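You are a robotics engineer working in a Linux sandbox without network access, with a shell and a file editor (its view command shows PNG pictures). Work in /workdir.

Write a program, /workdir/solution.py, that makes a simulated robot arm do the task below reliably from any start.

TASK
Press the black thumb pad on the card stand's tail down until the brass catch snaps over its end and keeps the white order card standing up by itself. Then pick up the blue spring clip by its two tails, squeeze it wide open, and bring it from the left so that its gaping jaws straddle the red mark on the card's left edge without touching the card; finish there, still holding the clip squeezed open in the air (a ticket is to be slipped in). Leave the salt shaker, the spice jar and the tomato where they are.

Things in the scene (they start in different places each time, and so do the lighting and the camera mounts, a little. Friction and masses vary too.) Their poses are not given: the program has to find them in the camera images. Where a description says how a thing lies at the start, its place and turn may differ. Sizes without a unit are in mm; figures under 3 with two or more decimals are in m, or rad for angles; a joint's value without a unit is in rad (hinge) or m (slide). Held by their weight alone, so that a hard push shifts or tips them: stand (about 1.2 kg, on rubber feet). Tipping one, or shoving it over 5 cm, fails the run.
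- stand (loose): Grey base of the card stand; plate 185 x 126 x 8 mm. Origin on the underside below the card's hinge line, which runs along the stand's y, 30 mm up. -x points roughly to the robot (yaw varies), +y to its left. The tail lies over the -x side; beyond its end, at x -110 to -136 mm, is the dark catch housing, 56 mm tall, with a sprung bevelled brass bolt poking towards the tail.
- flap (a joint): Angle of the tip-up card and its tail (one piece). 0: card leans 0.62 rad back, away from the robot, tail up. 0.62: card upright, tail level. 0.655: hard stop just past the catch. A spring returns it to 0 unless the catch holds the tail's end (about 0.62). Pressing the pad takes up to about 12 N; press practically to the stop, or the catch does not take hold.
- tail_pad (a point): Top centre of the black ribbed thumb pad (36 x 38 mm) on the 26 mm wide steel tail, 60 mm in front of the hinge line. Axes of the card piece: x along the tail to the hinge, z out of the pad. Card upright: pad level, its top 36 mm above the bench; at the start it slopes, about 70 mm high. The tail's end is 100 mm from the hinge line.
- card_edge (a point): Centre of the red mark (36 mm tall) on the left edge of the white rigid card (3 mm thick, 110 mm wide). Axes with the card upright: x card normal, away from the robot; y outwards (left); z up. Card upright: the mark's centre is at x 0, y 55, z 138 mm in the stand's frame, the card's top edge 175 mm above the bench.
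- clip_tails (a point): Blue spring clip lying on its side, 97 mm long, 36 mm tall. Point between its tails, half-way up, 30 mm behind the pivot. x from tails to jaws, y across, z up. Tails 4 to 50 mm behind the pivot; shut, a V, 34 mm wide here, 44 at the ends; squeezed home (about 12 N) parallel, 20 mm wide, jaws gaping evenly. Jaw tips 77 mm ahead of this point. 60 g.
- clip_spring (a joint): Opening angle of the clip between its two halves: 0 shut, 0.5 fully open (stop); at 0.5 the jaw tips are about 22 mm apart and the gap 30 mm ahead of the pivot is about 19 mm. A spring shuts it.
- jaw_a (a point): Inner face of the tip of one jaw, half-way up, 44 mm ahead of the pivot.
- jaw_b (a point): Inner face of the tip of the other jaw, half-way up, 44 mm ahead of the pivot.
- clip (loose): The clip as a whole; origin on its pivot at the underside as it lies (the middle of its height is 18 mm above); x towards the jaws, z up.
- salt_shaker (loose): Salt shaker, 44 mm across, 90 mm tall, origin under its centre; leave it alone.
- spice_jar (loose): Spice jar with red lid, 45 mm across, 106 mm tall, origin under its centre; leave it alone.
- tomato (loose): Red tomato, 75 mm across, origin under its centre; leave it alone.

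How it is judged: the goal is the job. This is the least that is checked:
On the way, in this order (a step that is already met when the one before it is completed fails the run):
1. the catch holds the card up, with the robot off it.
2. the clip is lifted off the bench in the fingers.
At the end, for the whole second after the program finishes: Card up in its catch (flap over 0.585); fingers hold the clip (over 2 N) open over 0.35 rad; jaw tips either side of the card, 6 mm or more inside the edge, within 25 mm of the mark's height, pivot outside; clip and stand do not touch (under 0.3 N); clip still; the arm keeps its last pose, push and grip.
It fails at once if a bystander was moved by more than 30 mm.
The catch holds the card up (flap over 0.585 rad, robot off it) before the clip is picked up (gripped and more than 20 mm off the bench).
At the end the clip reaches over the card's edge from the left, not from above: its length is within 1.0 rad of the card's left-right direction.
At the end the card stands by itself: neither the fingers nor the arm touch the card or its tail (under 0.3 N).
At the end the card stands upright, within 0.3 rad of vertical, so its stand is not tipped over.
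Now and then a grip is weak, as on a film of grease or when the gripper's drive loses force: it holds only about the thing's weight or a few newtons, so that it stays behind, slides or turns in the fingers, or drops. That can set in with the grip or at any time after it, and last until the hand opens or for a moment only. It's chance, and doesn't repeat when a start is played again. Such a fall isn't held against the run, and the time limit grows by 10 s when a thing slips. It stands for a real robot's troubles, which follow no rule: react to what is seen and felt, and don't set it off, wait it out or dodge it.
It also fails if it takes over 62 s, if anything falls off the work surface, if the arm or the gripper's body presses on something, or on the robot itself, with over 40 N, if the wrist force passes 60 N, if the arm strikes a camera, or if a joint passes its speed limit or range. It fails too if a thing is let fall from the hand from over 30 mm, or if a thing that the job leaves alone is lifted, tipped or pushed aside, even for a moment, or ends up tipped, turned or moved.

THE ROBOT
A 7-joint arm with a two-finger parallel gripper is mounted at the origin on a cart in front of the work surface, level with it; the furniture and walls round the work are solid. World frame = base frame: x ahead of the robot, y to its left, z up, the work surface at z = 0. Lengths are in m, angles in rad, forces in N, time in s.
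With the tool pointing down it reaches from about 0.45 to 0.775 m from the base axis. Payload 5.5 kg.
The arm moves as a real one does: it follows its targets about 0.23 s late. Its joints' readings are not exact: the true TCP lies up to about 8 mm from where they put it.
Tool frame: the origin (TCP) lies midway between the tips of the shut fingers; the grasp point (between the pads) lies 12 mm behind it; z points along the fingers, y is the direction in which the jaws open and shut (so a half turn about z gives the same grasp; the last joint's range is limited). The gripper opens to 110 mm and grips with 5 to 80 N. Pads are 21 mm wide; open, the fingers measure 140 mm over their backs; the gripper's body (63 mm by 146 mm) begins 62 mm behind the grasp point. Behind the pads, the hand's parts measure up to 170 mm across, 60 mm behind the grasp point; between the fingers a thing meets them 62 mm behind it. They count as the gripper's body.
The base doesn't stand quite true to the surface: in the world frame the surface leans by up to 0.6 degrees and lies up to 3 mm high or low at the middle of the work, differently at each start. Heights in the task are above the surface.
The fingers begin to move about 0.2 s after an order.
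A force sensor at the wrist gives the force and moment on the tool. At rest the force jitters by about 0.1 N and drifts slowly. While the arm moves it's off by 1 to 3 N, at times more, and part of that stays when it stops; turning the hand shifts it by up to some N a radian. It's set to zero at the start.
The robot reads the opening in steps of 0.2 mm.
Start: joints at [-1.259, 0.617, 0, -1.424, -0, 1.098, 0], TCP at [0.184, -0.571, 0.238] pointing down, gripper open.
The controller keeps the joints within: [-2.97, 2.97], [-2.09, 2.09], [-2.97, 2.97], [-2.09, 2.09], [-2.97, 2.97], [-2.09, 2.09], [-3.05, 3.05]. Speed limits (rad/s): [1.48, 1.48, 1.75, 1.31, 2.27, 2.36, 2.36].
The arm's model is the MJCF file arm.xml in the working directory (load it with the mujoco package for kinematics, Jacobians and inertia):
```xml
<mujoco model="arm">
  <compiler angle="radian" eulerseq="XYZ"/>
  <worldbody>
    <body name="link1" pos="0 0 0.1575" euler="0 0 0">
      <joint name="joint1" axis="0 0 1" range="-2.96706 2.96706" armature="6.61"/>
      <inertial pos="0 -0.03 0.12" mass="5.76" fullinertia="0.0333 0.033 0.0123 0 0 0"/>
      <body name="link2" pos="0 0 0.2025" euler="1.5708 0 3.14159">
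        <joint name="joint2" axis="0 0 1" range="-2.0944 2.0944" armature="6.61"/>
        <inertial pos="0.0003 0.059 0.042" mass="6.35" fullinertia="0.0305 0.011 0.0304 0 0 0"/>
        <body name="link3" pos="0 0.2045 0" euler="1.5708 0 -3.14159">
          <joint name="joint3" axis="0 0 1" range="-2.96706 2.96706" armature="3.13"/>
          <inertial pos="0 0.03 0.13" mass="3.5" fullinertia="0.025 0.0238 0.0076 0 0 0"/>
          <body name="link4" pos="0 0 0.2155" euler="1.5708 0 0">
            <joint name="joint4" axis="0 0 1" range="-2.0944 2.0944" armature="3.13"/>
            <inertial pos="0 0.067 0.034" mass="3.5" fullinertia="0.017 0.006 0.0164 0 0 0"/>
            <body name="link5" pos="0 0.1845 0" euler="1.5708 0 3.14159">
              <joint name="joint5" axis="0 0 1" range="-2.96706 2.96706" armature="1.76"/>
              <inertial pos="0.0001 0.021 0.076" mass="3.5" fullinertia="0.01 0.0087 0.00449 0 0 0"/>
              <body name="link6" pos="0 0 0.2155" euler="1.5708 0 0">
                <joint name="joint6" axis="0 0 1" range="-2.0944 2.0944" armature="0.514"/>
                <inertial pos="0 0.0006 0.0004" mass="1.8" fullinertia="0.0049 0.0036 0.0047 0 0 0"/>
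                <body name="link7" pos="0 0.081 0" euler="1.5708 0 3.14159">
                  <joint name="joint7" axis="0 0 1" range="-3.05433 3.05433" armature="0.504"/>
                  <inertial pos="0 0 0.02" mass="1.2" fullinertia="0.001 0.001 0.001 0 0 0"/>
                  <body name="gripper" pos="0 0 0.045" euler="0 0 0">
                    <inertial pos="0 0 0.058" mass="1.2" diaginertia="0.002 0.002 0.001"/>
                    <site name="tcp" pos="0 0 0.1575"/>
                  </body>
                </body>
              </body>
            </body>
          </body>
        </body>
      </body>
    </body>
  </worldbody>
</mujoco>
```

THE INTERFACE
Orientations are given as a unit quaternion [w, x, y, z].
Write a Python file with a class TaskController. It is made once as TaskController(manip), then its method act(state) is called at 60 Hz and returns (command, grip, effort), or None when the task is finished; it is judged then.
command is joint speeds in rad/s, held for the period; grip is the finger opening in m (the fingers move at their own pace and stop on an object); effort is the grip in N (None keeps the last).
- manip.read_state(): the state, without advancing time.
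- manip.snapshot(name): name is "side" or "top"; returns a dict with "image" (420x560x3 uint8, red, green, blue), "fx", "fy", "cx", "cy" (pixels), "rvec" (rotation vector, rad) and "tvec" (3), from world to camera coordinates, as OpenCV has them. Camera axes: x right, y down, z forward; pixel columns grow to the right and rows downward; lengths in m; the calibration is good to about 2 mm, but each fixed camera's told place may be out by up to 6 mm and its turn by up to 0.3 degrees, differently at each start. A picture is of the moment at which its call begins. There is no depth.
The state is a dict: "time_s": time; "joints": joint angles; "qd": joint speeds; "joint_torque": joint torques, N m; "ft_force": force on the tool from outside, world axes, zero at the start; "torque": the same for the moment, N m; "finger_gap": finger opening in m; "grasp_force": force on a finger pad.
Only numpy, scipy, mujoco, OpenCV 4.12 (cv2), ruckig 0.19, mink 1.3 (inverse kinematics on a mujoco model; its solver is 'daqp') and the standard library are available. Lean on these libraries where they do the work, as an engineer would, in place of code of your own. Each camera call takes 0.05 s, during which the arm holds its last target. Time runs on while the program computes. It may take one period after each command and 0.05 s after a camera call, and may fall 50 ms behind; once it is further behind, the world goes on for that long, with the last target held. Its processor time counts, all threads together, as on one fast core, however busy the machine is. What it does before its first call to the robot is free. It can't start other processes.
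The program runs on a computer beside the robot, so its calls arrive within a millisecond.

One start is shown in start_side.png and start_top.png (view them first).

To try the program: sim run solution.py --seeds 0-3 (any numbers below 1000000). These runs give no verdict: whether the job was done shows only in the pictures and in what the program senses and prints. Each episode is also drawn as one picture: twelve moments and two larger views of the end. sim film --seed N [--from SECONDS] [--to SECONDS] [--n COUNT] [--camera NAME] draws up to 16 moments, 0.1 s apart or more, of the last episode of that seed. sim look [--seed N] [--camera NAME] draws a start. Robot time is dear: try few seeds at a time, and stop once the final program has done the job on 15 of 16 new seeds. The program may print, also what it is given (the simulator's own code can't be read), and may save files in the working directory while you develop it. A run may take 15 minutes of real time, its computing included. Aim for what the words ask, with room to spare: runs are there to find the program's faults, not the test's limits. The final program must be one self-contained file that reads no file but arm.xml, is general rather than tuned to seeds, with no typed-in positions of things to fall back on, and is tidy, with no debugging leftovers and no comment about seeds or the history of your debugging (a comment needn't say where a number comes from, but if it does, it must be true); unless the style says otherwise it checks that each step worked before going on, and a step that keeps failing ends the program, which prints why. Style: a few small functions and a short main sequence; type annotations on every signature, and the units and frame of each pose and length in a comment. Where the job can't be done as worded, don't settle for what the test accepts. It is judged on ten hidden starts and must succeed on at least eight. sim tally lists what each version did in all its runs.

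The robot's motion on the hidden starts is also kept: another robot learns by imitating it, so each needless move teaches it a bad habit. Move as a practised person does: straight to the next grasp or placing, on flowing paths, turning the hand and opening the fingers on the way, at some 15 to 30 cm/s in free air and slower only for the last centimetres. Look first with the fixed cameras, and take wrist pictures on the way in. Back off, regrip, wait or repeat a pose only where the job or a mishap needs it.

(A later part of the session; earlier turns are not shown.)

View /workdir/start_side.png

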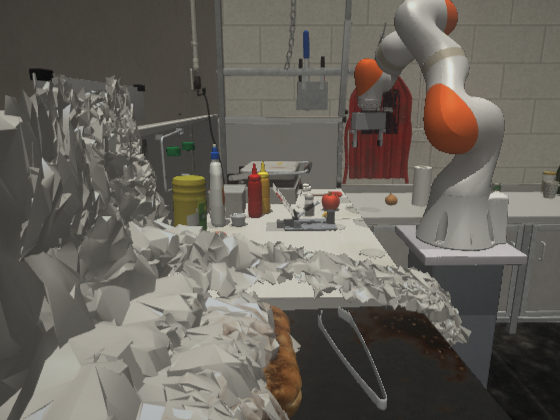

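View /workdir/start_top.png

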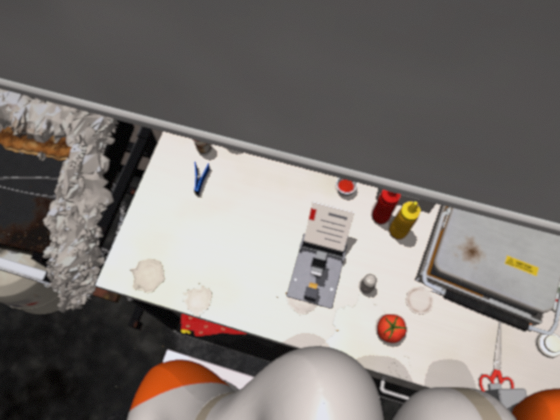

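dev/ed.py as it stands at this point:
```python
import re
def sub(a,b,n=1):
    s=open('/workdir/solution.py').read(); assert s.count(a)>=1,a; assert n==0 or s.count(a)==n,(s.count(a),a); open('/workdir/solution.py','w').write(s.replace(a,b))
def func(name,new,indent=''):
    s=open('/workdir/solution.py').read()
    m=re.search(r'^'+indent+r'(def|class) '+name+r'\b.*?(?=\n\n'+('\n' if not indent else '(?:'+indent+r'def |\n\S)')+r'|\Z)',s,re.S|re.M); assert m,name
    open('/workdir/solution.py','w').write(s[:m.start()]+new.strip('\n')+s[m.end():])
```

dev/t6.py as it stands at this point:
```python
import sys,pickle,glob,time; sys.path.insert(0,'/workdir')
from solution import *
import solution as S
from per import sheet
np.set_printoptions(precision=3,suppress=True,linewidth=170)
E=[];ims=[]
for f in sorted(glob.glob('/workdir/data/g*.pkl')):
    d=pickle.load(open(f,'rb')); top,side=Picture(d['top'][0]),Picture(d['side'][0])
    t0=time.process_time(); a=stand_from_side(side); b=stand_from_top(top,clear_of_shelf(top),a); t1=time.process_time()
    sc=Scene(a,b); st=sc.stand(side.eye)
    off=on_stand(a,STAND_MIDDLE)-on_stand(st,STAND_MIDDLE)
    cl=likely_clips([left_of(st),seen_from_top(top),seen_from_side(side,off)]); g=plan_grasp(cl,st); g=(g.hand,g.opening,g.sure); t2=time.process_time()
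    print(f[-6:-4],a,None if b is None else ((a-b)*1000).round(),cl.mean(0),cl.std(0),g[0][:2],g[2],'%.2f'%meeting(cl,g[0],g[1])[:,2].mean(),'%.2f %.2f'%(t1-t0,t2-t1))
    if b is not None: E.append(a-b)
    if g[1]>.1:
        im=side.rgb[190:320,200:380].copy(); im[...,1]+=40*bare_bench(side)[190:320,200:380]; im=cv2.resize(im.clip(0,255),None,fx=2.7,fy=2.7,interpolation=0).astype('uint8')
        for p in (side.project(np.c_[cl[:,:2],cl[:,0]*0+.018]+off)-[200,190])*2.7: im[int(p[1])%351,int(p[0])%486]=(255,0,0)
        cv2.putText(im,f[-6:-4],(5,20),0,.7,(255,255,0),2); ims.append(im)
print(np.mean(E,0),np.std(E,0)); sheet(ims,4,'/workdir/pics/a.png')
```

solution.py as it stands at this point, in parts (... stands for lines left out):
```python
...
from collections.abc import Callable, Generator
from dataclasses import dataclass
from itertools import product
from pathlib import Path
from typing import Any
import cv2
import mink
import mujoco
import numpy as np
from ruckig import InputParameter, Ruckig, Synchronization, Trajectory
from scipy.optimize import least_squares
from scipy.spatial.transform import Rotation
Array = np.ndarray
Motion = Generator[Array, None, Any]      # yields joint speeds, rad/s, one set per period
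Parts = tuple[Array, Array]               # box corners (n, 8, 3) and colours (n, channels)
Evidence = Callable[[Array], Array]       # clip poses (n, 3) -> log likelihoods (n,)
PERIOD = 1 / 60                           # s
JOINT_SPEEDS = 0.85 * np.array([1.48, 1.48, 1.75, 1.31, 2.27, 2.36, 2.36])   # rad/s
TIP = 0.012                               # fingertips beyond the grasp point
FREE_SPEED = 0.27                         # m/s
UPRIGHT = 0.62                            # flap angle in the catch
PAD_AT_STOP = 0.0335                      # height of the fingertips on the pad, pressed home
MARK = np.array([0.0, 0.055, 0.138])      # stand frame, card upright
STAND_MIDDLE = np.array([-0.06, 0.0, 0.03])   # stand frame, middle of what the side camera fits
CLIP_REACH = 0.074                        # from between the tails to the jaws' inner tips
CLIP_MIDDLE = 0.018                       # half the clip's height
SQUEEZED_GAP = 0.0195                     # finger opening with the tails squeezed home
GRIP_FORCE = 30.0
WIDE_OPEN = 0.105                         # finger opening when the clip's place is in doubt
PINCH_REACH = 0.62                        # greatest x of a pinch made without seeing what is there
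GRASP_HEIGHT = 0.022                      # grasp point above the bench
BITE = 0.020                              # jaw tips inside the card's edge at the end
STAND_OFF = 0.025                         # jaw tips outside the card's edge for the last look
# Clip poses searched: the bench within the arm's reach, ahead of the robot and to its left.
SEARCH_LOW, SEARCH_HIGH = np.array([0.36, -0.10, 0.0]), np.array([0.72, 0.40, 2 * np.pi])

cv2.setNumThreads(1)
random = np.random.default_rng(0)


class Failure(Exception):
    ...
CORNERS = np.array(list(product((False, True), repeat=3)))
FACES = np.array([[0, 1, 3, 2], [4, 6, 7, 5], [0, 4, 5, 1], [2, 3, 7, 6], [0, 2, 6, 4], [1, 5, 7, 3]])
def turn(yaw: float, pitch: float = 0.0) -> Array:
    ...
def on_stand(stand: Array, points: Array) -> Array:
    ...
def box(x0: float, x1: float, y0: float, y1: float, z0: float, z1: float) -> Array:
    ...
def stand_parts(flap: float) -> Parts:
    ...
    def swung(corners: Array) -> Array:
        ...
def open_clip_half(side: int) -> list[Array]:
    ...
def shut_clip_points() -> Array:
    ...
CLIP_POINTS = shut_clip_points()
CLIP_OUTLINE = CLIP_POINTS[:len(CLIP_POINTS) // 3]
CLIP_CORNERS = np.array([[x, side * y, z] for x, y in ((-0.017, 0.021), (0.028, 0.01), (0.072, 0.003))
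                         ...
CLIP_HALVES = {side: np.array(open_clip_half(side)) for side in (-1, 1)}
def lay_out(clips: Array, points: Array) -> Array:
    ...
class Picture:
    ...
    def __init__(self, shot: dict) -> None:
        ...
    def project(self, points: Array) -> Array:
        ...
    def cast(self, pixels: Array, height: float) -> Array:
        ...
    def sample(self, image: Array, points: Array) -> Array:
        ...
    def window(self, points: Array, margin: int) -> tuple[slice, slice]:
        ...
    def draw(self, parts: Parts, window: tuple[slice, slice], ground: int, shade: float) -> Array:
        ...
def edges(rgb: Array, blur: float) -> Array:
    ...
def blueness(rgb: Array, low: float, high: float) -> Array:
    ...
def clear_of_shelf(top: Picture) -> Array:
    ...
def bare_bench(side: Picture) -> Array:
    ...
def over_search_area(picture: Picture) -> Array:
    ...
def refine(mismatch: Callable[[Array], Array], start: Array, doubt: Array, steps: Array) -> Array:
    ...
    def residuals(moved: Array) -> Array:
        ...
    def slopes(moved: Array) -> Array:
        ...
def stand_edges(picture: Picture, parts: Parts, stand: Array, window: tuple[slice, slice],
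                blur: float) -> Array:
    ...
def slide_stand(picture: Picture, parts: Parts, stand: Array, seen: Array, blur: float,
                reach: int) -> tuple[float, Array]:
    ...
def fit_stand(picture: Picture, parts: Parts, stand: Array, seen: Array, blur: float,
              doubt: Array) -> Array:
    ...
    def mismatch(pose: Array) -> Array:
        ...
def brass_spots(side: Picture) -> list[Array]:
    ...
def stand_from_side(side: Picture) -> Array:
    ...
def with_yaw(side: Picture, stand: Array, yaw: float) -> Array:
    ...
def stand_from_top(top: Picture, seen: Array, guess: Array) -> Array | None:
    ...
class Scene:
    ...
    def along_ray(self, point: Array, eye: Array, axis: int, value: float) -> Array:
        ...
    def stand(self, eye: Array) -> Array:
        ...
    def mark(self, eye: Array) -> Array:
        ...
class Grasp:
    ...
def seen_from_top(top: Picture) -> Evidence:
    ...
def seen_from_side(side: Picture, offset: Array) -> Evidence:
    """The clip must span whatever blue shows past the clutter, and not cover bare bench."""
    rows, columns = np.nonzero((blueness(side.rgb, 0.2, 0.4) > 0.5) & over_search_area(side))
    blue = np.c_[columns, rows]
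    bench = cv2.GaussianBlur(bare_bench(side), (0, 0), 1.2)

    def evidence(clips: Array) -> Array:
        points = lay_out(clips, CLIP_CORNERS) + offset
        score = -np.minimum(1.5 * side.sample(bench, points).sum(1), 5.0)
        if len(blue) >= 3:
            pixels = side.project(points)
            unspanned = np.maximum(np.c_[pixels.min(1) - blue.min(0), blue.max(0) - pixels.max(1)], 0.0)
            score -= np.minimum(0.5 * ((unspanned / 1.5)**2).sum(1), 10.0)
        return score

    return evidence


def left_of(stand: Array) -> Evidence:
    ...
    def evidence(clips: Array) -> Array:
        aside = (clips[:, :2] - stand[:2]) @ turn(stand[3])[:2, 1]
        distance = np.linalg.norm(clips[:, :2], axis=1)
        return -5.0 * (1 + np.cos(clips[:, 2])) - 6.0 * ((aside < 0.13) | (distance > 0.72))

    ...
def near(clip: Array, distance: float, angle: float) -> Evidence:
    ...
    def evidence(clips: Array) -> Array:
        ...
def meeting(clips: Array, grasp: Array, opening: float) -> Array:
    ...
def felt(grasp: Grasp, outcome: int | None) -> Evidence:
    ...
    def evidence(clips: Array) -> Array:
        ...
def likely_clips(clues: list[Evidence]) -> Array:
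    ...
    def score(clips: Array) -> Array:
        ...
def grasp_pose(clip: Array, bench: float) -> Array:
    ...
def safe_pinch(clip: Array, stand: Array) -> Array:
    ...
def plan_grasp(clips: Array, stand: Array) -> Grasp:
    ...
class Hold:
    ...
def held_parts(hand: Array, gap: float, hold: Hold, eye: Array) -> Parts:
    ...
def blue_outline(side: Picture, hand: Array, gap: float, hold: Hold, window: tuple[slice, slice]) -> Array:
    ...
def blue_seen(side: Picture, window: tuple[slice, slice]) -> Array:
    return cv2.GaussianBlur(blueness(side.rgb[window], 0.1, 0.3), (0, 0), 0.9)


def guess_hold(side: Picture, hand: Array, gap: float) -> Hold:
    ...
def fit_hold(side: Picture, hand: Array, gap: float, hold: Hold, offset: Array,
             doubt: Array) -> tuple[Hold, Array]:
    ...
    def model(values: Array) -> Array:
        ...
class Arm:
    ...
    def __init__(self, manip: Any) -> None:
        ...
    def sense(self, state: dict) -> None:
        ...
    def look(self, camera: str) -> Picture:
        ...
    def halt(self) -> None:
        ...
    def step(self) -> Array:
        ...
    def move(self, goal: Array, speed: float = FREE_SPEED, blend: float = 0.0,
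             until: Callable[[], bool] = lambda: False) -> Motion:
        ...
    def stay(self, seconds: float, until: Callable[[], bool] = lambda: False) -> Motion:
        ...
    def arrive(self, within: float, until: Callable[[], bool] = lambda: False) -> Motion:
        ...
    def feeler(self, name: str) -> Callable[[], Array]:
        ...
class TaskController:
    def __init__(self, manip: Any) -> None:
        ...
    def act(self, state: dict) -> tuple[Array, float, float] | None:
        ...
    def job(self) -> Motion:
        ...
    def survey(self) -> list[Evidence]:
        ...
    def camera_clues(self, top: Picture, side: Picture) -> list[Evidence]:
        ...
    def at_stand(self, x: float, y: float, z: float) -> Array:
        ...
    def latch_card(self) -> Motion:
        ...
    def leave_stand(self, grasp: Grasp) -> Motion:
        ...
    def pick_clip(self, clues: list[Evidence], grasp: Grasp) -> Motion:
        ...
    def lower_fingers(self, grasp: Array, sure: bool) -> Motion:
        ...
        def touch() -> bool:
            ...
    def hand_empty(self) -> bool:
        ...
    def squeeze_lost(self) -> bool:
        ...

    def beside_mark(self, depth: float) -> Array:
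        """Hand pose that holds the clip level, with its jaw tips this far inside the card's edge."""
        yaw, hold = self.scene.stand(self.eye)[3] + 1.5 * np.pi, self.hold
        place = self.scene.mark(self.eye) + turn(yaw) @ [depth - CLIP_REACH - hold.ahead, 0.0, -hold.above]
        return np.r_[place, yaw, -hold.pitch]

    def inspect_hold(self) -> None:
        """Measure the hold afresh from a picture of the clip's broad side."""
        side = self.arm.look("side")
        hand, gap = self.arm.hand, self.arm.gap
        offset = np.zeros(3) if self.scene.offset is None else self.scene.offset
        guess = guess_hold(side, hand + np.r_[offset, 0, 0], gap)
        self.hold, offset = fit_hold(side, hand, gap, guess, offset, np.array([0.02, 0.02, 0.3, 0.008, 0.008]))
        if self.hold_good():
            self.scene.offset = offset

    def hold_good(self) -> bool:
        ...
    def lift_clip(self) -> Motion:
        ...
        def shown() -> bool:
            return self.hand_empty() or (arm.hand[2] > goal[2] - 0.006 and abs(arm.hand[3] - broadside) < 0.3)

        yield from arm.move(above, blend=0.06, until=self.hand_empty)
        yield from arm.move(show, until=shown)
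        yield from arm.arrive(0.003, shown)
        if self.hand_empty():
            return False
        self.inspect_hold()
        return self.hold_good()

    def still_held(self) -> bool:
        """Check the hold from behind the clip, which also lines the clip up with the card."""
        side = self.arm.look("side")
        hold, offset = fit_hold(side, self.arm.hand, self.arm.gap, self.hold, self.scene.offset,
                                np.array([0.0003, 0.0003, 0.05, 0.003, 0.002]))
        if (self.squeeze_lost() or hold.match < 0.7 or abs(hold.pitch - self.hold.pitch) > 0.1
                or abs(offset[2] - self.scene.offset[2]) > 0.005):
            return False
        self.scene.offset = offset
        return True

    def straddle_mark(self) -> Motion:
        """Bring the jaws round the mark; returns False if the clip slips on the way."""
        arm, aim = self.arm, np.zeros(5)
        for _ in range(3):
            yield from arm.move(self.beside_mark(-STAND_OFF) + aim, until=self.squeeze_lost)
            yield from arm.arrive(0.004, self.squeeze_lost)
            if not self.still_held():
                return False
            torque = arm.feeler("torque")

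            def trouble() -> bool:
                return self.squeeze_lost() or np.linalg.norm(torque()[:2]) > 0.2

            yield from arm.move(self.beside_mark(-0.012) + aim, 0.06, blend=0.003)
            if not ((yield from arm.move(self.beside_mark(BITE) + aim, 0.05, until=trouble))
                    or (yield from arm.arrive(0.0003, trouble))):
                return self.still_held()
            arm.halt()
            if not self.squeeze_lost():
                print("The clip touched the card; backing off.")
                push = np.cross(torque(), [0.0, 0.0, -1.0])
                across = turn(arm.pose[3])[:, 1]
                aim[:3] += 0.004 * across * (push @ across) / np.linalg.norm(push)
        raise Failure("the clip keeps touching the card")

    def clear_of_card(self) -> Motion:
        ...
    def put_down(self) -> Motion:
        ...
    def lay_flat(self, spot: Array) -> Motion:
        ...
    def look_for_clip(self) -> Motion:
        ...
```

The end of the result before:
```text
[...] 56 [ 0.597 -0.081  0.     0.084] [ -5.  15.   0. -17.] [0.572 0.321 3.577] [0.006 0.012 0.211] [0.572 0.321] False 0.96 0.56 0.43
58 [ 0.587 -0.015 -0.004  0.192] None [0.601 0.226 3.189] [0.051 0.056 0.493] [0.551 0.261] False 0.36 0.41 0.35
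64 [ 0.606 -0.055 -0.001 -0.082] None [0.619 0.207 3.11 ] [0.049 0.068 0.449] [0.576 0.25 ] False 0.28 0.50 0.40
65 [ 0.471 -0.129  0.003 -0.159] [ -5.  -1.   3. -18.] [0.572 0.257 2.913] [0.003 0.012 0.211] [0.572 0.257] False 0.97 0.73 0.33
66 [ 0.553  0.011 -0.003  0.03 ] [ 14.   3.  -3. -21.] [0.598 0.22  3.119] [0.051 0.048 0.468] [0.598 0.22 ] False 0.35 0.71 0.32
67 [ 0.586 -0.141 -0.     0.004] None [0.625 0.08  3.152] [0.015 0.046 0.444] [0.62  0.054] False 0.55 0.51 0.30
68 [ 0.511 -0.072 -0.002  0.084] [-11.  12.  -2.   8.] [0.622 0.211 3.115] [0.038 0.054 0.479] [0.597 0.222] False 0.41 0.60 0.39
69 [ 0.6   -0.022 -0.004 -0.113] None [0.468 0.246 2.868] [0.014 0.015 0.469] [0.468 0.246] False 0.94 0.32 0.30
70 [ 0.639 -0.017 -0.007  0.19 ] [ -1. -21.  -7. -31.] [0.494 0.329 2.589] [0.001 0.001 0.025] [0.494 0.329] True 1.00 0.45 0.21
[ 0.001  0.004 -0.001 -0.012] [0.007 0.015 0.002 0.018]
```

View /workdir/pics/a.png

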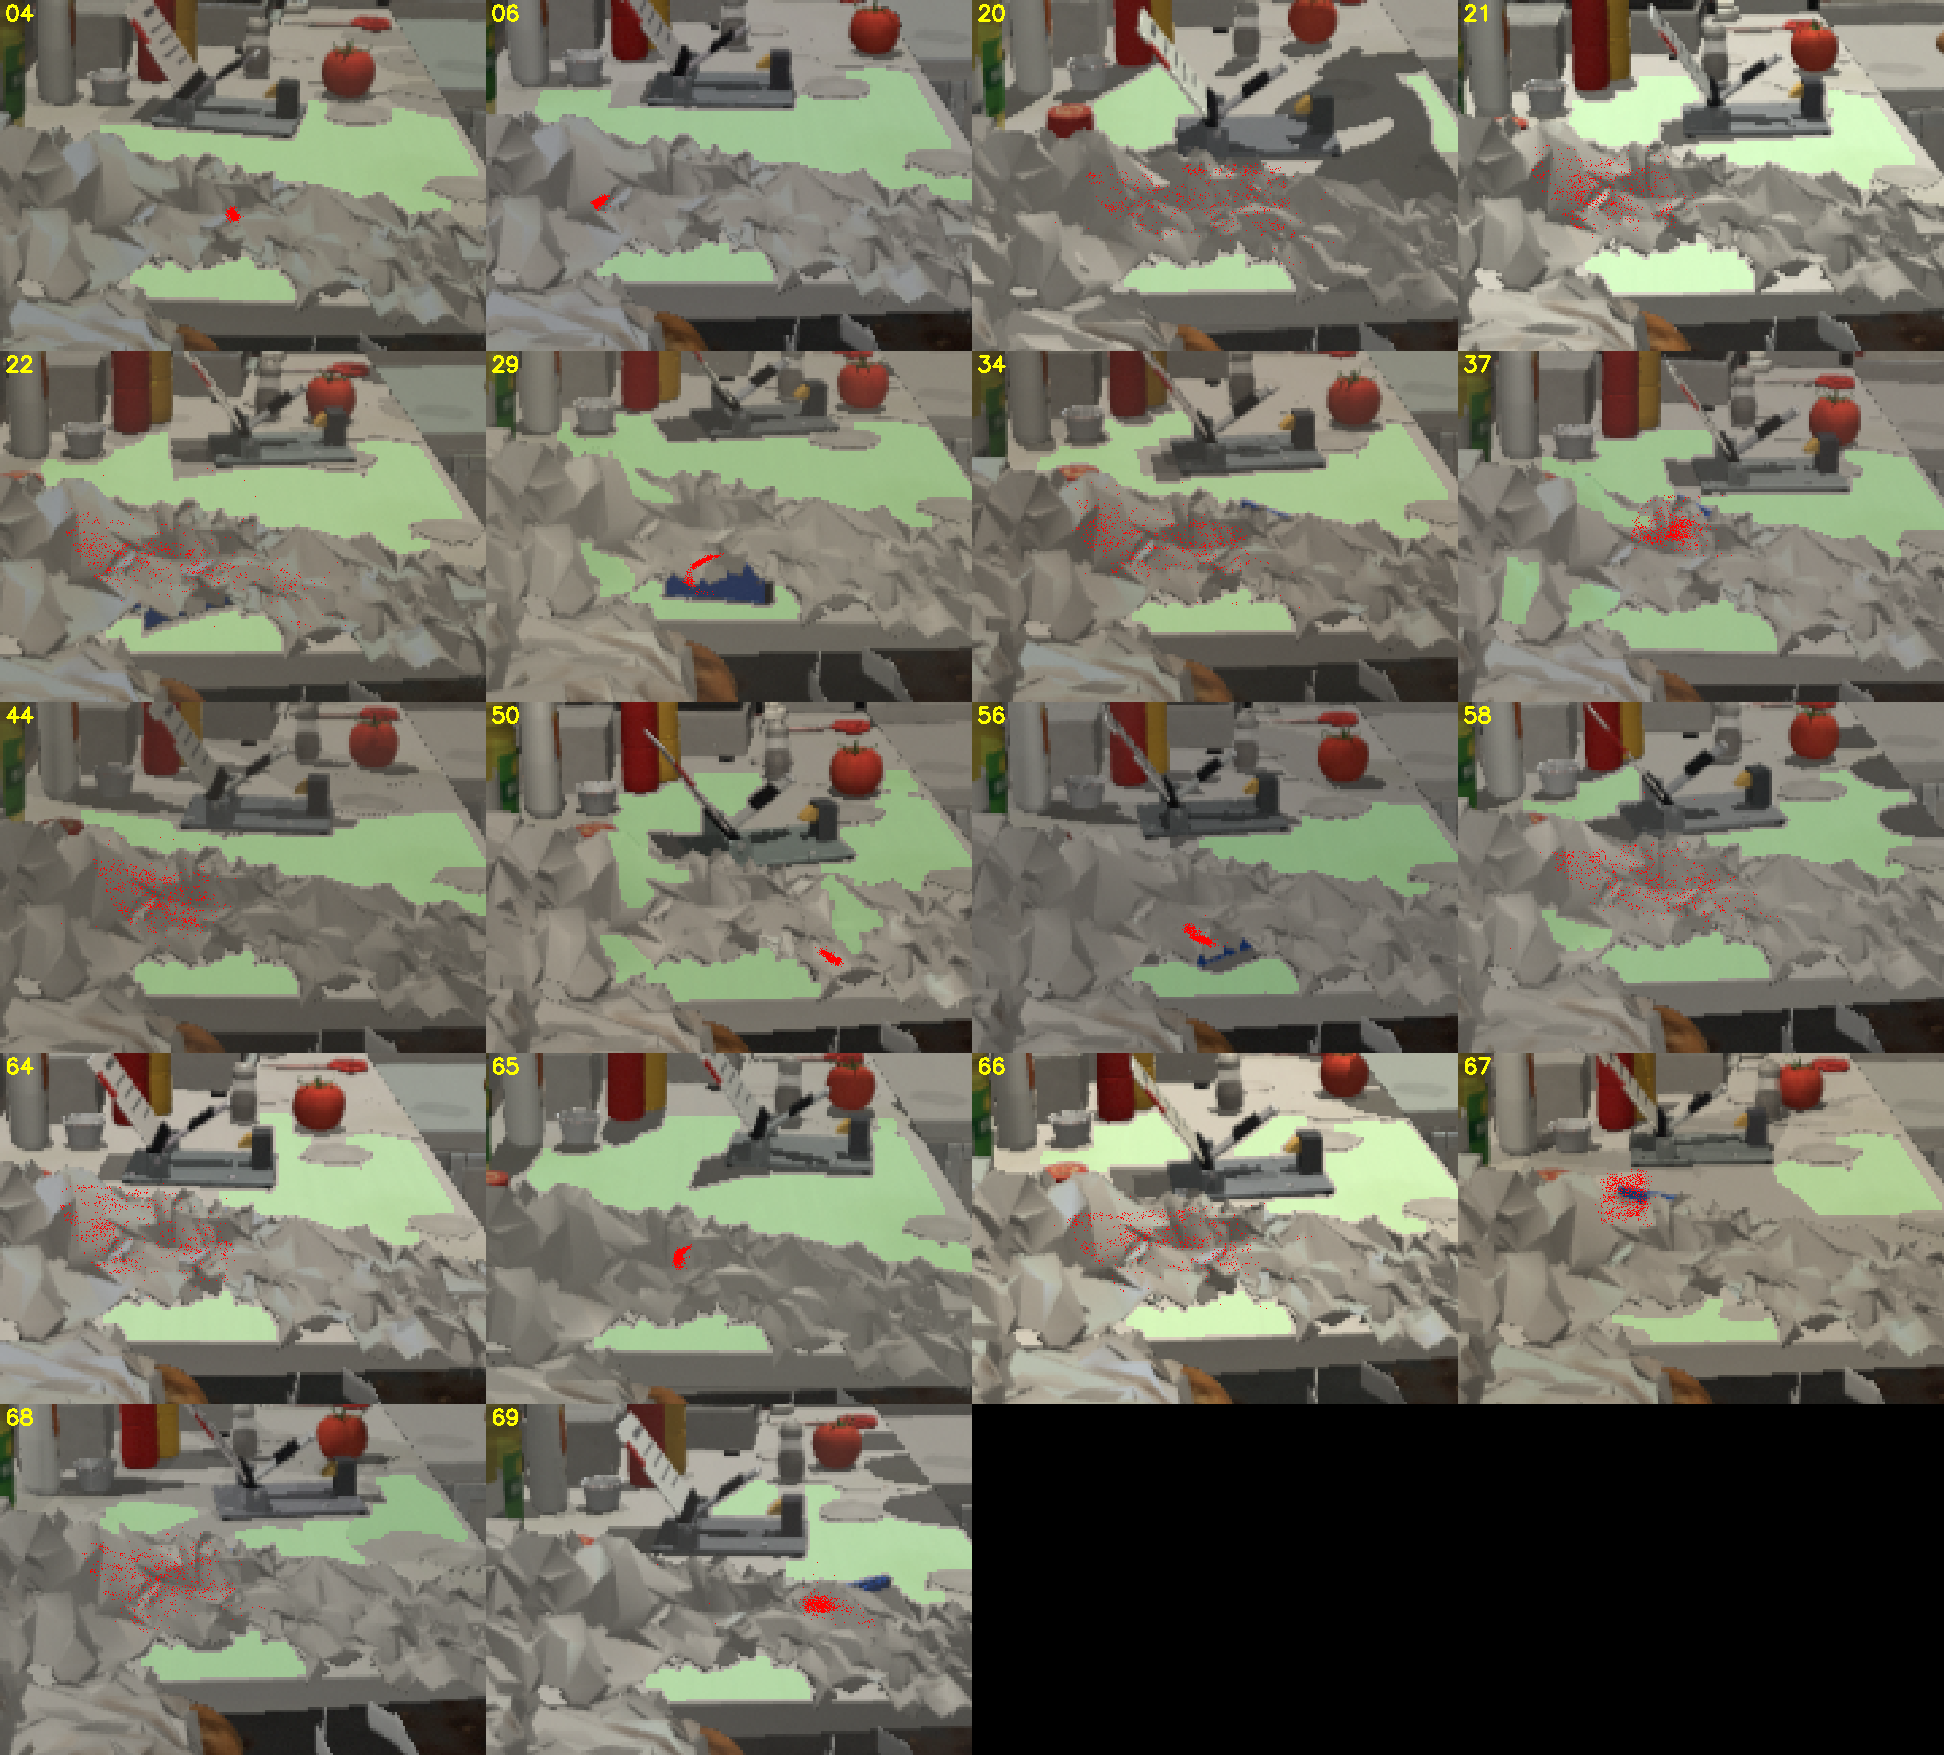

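```bash
cd /workdir/dev; export OMP_NUM_THREADS=1 OPENBLAS_NUM_THREADS=1; cat > t7.py <<'E'
import sys,pickle,glob; sys.path.insert(0,'/workdir')
from solution import *
for f in sorted(glob.glob('/workdir/data/g*.pkl')):
    d=pickle.load(open(f,'rb')); side=Picture(d['side'][0])
    sh=blueness(side.rgb,0,1)*over_search_area(side)
    n,l,st,c=cv2.connectedComponentsWithStats((sh>.11).astype('uint8'))
    print(f[-6:-4],[(int(st[i,4]),round(float(sh[l==i].max()),2),c[i].astype(int).tolist()) for i in range(1,n)][:9])
E
python t7.py
```

```text
00 [(88, 0.41, [293, 284])]
01 [(19, 0.38, [290, 244]), (28, 0.4, [305, 247])]
02 [(2, 0.34, [277, 246])]
03 []
04 []
05 [(194, 0.42, [332, 244])]
06 []
07 [(2, 0.28, [289, 282])]
08 []
09 []
10 [(57, 0.31, [313, 247])]
11 []
13 []
20 []
21 []
22 [(4, 0.25, [283, 282]), (4, 0.25, [276, 283]), (2, 0.27, [250, 284]), (31, 0.27, [256, 288]), (2, 0.23, [266, 287])]
23 []
25 []
28 [(54, 0.42, [253, 278]), (2, 0.19, [278, 274])]
29 [(277, 0.31, [286, 277])]
34 [(12, 0.31, [302, 246]), (1, 0.16, [309, 248]), (6, 0.2, [313, 249])]
37 [(3, 0.21, [281, 243]), (11, 0.37, [290, 248])]
41 []
44 []
47 []
50 []
52 []
56 [(14, 0.43, [300, 279]), (36, 0.44, [289, 283])]
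58 []
64 []
65 []
66 []
67 [(51, 0.4, [265, 241]), (8, 0.38, [277, 242])]
68 [(1, 0.13, [285, 243])]
69 [(53, 0.4, [342, 255])]
70 [(5, 0.33, [304, 276])]
```

```bash
cd /workdir/dev; export OMP_NUM_THREADS=1 OPENBLAS_NUM_THREADS=1; cat > e2.py <<'E'
from ed import *
sub("(blueness(side.rgb, 0.2, 0.4) > 0.5)","(blueness(side.rgb, *SIDE_BLUE) > 0.4)")
sub("blueness(side.rgb[window], 0.1, 0.3)","blueness(side.rgb[window], *SIDE_BLUE)")
sub("# Clip poses searched","SIDE_BLUE = (0.07, 0.22)                  # the share of blue, from none to full, in the side picture\n# Clip poses searched")
sub("""        score = -np.minimum(1.5 * side.sample(bench, points).sum(1), 5.0)
""","""        inside = 0.75 * points + 0.25 * points.mean(1, keepdims=True)
        score = -np.minimum(2.0 * side.sample(bench, inside).sum(1), 6.0)
""")
sub("sum(1), 10.0)","sum(1), 25.0)")
sub("if len(blue) >= 3:","if len(blue) >= 2:")
sub("- 6.0 * ((aside < 0.13) | (distance > 0.72))","- 6.0 * (aside < 0.13) - 3.0 * (distance > 0.72)")
E
python e2.py; python t6.py | grep -v "True 1.00"
cat > hook.py <<'E'


# ---- dev logging
import pickle as _pk, time as _tm
_LOG=dict(log=[],pics=[],ev=[])
np.set_printoptions(precision=4,suppress=True,linewidth=170)
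_look=Arm.look
def _l(self,camera):
    self.sense(self.manip.read_state()); shot=self.manip.snapshot(camera)
    _LOG['pics'].append((camera,self.state['time_s'],self.hand.copy(),self.gap,shot)); return Picture(shot)
Arm.look=_l
def _wrap(name):
    f=getattr(TaskController,name)
    def g(self,*a):
        r=f(self,*a); h=getattr(self,'hold',None)
        print('%.2f'%self.arm.state['time_s'],name,r if isinstance(r,bool) else '',*( ['a %.1f h %.1f p %.3f m %.2f'%(h.ahead*1e3,h.above*1e3,h.pitch,h.match),'off',None if self.scene.offset is None else self.scene.offset*1e3,'stand',self.scene.stand(self.eye)] if h else [self.scene.from_side,self.scene.from_top]))
        return r
    setattr(TaskController,name,g)
for _n in('survey','inspect_hold','still_held'): _wrap(_n)
_fh=fit_hold
def fit_hold(*a):
    r=_fh(*a); _LOG['ev'].append((len(_LOG['pics'])-1,r))
    if a[-1][0]<.001: print('    fit p %.3f m %.2f'%(r[0].pitch,r[0].match),r[1]*1e3)
    return r
_pg=plan_grasp
def plan_grasp(c,s):
    r=_pg(c,s); print('  plan',r.hand,r.opening,r.sure,c.std(0)); return r
_act=TaskController.act
def _a(self,state):
    r=_act(self,state); a=self.arm
    if 'FAULT' in globals() and r is not None: r=FAULT(self,state,r)
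    _LOG['log'].append((state,a.pose.copy(),a.hand.copy(),a.opening,None if r is None else r[0]))
    if r is None or len(_LOG['log'])%600==0:
        _LOG['scene']=(self.scene.from_side,self.scene.from_top,self.scene.bench,self.scene.offset)
        if r is None: _l(a,'top'); _l(a,'side'); print('bench %.4f'%self.scene.bench)
        _pk.dump(_LOG,open('/workdir/runs/r_%.5f.pkl'%_LOG['pics'][0][4]['tvec'][0],'wb'))
    return r
TaskController.act=_a
E
mkdir -p ../runs; cat > go.sh <<'E'
cd /workdir; cat solution.py dev/hook.py $2 > dev/try.py; rm -f runs/r_*; sim run dev/try.py --seeds $1
E
sh go.sh 0,9,11
```

```text
20 [ 0.557  0.03   0.001 -0.022] None [0.587 0.262 3.212] [0.06  0.055 0.491] [0.587 0.262] False 0.35 0.49 0.40
21 [ 0.488 -0.085  0.001 -0.01 ] [-10.   3.   1.   3.] [0.631 0.198 3.118] [0.041 0.061 0.505] [0.62  0.178] False 0.38 0.63 0.34
22 [ 0.506 -0.168 -0.001  0.103] [ 1.  8. -1.  9.] [0.6   0.33  3.436] [0.006 0.012 0.267] [0.6  0.33] False 0.99 0.42 0.55
29 [ 0.54  -0.179 -0.001  0.172] [  7.  17.  -1. -59.] [0.579 0.354 2.947] [0.003 0.014 0.227] [0.579 0.354] False 0.91 0.41 0.29
34 [ 0.545 -0.074 -0.001  0.095] [-1. 11. -1. -3.] [0.53  0.2   2.892] [0.013 0.017 0.385] [0.53 0.2 ] False 0.92 0.98 0.67
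37 [ 0.514 -0.099 -0.001  0.098] [ -1. -13.  -1. -10.] [0.592 0.136 2.871] [0.016 0.023 0.532] [0.592 0.136] False 0.79 0.57 0.50
44 [ 0.575 -0.092  0.    -0.115] [-2. -2.  0. -6.] [0.635 0.242 3.121] [0.035 0.053 0.468] [0.586 0.276] False 0.38 0.61 0.33
56 [ 0.597 -0.081  0.     0.084] [ -5.  15.   0. -17.] [0.569 0.327 3.675] [0.007 0.01  0.19 ] [0.569 0.327] False 0.99 0.43 0.52
58 [ 0.587 -0.015 -0.004  0.192] None [0.606 0.224 3.195] [0.055 0.057 0.535] [0.62  0.188] False 0.30 0.26 0.25
64 [ 0.606 -0.055 -0.001 -0.082] None [0.621 0.213 3.146] [0.046 0.073 0.496] [0.57 0.26] False 0.31 0.28 0.24
65 [ 0.471 -0.129  0.003 -0.159] [ -5.  -1.   3. -18.] [0.572 0.255 2.882] [0.003 0.011 0.202] [0.572 0.255] False 0.99 0.46 0.26
66 [ 0.553  0.011 -0.003  0.03 ] [ 14.   3.  -3. -21.] [0.592 0.232 3.169] [0.049 0.053 0.477] [0.592 0.232] False 0.34 0.63 0.37
67 [ 0.586 -0.141 -0.     0.004] None [0.627 0.078 3.158] [0.013 0.039 0.424] [0.62  0.078] False 0.55 0.65 0.51
68 [ 0.511 -0.072 -0.002  0.084] [-11.  12.  -2.   8.] [0.626 0.219 3.082] [0.038 0.062 0.505] [0.62  0.219] False 0.33 0.56 0.43
69 [ 0.6   -0.022 -0.004 -0.113] None [0.462 0.244 3.158] [0.013 0.015 0.623] [0.462 0.244] False 0.92 0.40 0.33
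[ 0.001  0.004 -0.001 -0.012] [0.007 0.015 0.002 0.018]
seed 0: ran (16.91 s, 0.78 s of it while the program computed)
  peaks (forces smoothed over 0.04 s; joint_speed as a share of its limit): {'wrist_N': 34.03, 'joint_speed': 0.7}
  printed:
    0.05 survey  [ 0.5384 -0.029  -0.0013 -0.0648] [ 0.5425 -0.0471 -0.0001 -0.0647]
      plan [0.5298 0.3414 0.022  3.1984 0.    ] 0.08 True [0.0015 0.0008 0.0235]
    10.01 inspect_hold  a 10.9 h -2.2 p 0.029 m 0.99 off [ 2.8962  0.     -6.3534] stand [ 0.5349 -0.0398  0.0032 -0.0647]
        fit p 0.114 m 0.72 [ 1.0472  0.     -4.6178]
    11.66 still_held True a 10.9 h -2.2 p 0.029 m 0.99 off [ 1.0472  0.     -4.6178] stand [ 0.5369 -0.0365  0.0032 -0.0647]
    The clip touched the card; backing off.
        fit p 0.090 m 0.72 [ 0.6856  0.     -4.4045]
    12.99 still_held True a 10.9 h -2.2 p 0.029 m 0.99 off [ 0.6856  0.     -4.4045] stand [ 0.5373 -0.0361  0.0032 -0.0647]
    The clip touched the card; backing off.
        fit p 0.121 m 0.72 [ 0.3756  0.     -5.0053]
    14.53 still_held True a 10.9 h -2.2 p 0.029 m 0.99 off [ 0.3756  0.     -5.0053] stand [ 0.5376 -0.0372  0.0032 -0.0647]
    The clip touched the card; backing off.
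    Stopped: the clip keeps touching the card.
    bench 0.0032
seed 9: ran (19.02 s, 0.42 s of it while the program computed)
  peaks (forces smoothed over 0.04 s; joint_speed as a share of its limit): {'wrist_N': 41.63, 'joint_speed': 0.85}
  printed:
    0.05 survey  [ 0.6101 -0.0365 -0.0069  0.1263] [ 0.6102 -0.0569 -0.0001  0.1263]
      plan [0.6713 0.2138 0.022  3.3601 0.35  ] 0.08 True [0.0014 0.0007 0.0143]
    12.35 inspect_hold  a 13.5 h -2.1 p -0.266 m 0.98 off [  7.0315   0.     -11.7339] stand [ 0.6028 -0.0539  0.      0.1263]
        fit p -0.182 m 0.78 [ 5.4878  0.     -9.4707]
    14.05 still_held True a 13.5 h -2.1 p -0.266 m 0.98 off [ 5.4878  0.     -9.4707] stand [ 0.6044 -0.0495  0.      0.1263]
    The clip touched the card; backing off.
        fit p -0.221 m 0.75 [ 5.3523  0.     -9.0008]
    15.28 still_held True a 13.5 h -2.1 p -0.266 m 0.98 off [ 5.3523  0.     -9.0008] stand [ 0.6046 -0.0486  0.      0.1263]
    The clip touched the card; backing off.
        fit p -0.238 m 0.75 [ 5.27    0.     -8.0196]
    16.70 still_held True a 13.5 h -2.1 p -0.266 m 0.98 off [ 5.27    0.     -8.0196] stand [ 0.6047 -0.0467  0.      0.1263]
    The clip touched the card; backing off.
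    Stopped: the clip keeps touching the card.
    bench 0.0000
seed 11: ran (14.17 s, 0.41 s of it while the program computed)
  peaks (forces smoothed over 0.04 s; joint_speed as a share of its limit): {'wrist_N': 35.58, 'joint_speed': 0.74}
  printed:
    0.05 survey  [ 0.55   -0.1508 -0.     -0.2374] [ 0.5283 -0.1572 -0.0002 -0.2376]
      plan [0.515  0.2291 0.022  2.8444 0.    ] 0.08 True [0.0012 0.0007 0.0247]
    9.79 inspect_hold  a -4.2 h -5.7 p 0.023 m 0.99 off [11.4276  0.      2.5518] stand [ 0.5385 -0.1518 -0.0019 -0.2376]
        fit p 0.025 m 0.97 [8.5445 0.     4.1872]
    11.31 still_held True a -4.2 h -5.7 p 0.023 m 0.99 off [8.5445 0.     4.1872] stand [ 0.5416 -0.1482 -0.0019 -0.2376]
        fit p 0.027 m 0.96 [8.2372 0.     4.2412]
    12.72 still_held True a -4.2 h -5.7 p 0.023 m 0.99 off [8.2372 0.     4.2412] stand [ 0.5419 -0.1481 -0.0019 -0.2376]
    Done: the card is latched and the open clip straddles its mark.
    bench -0.0019
seed 0 drawn, picture: /workdir/pics/film_40_0.png
seed 9 drawn, picture: /workdir/pics/film_40_9.png
seed 11 drawn, picture: /workdir/pics/film_40_11.png
3 run
```

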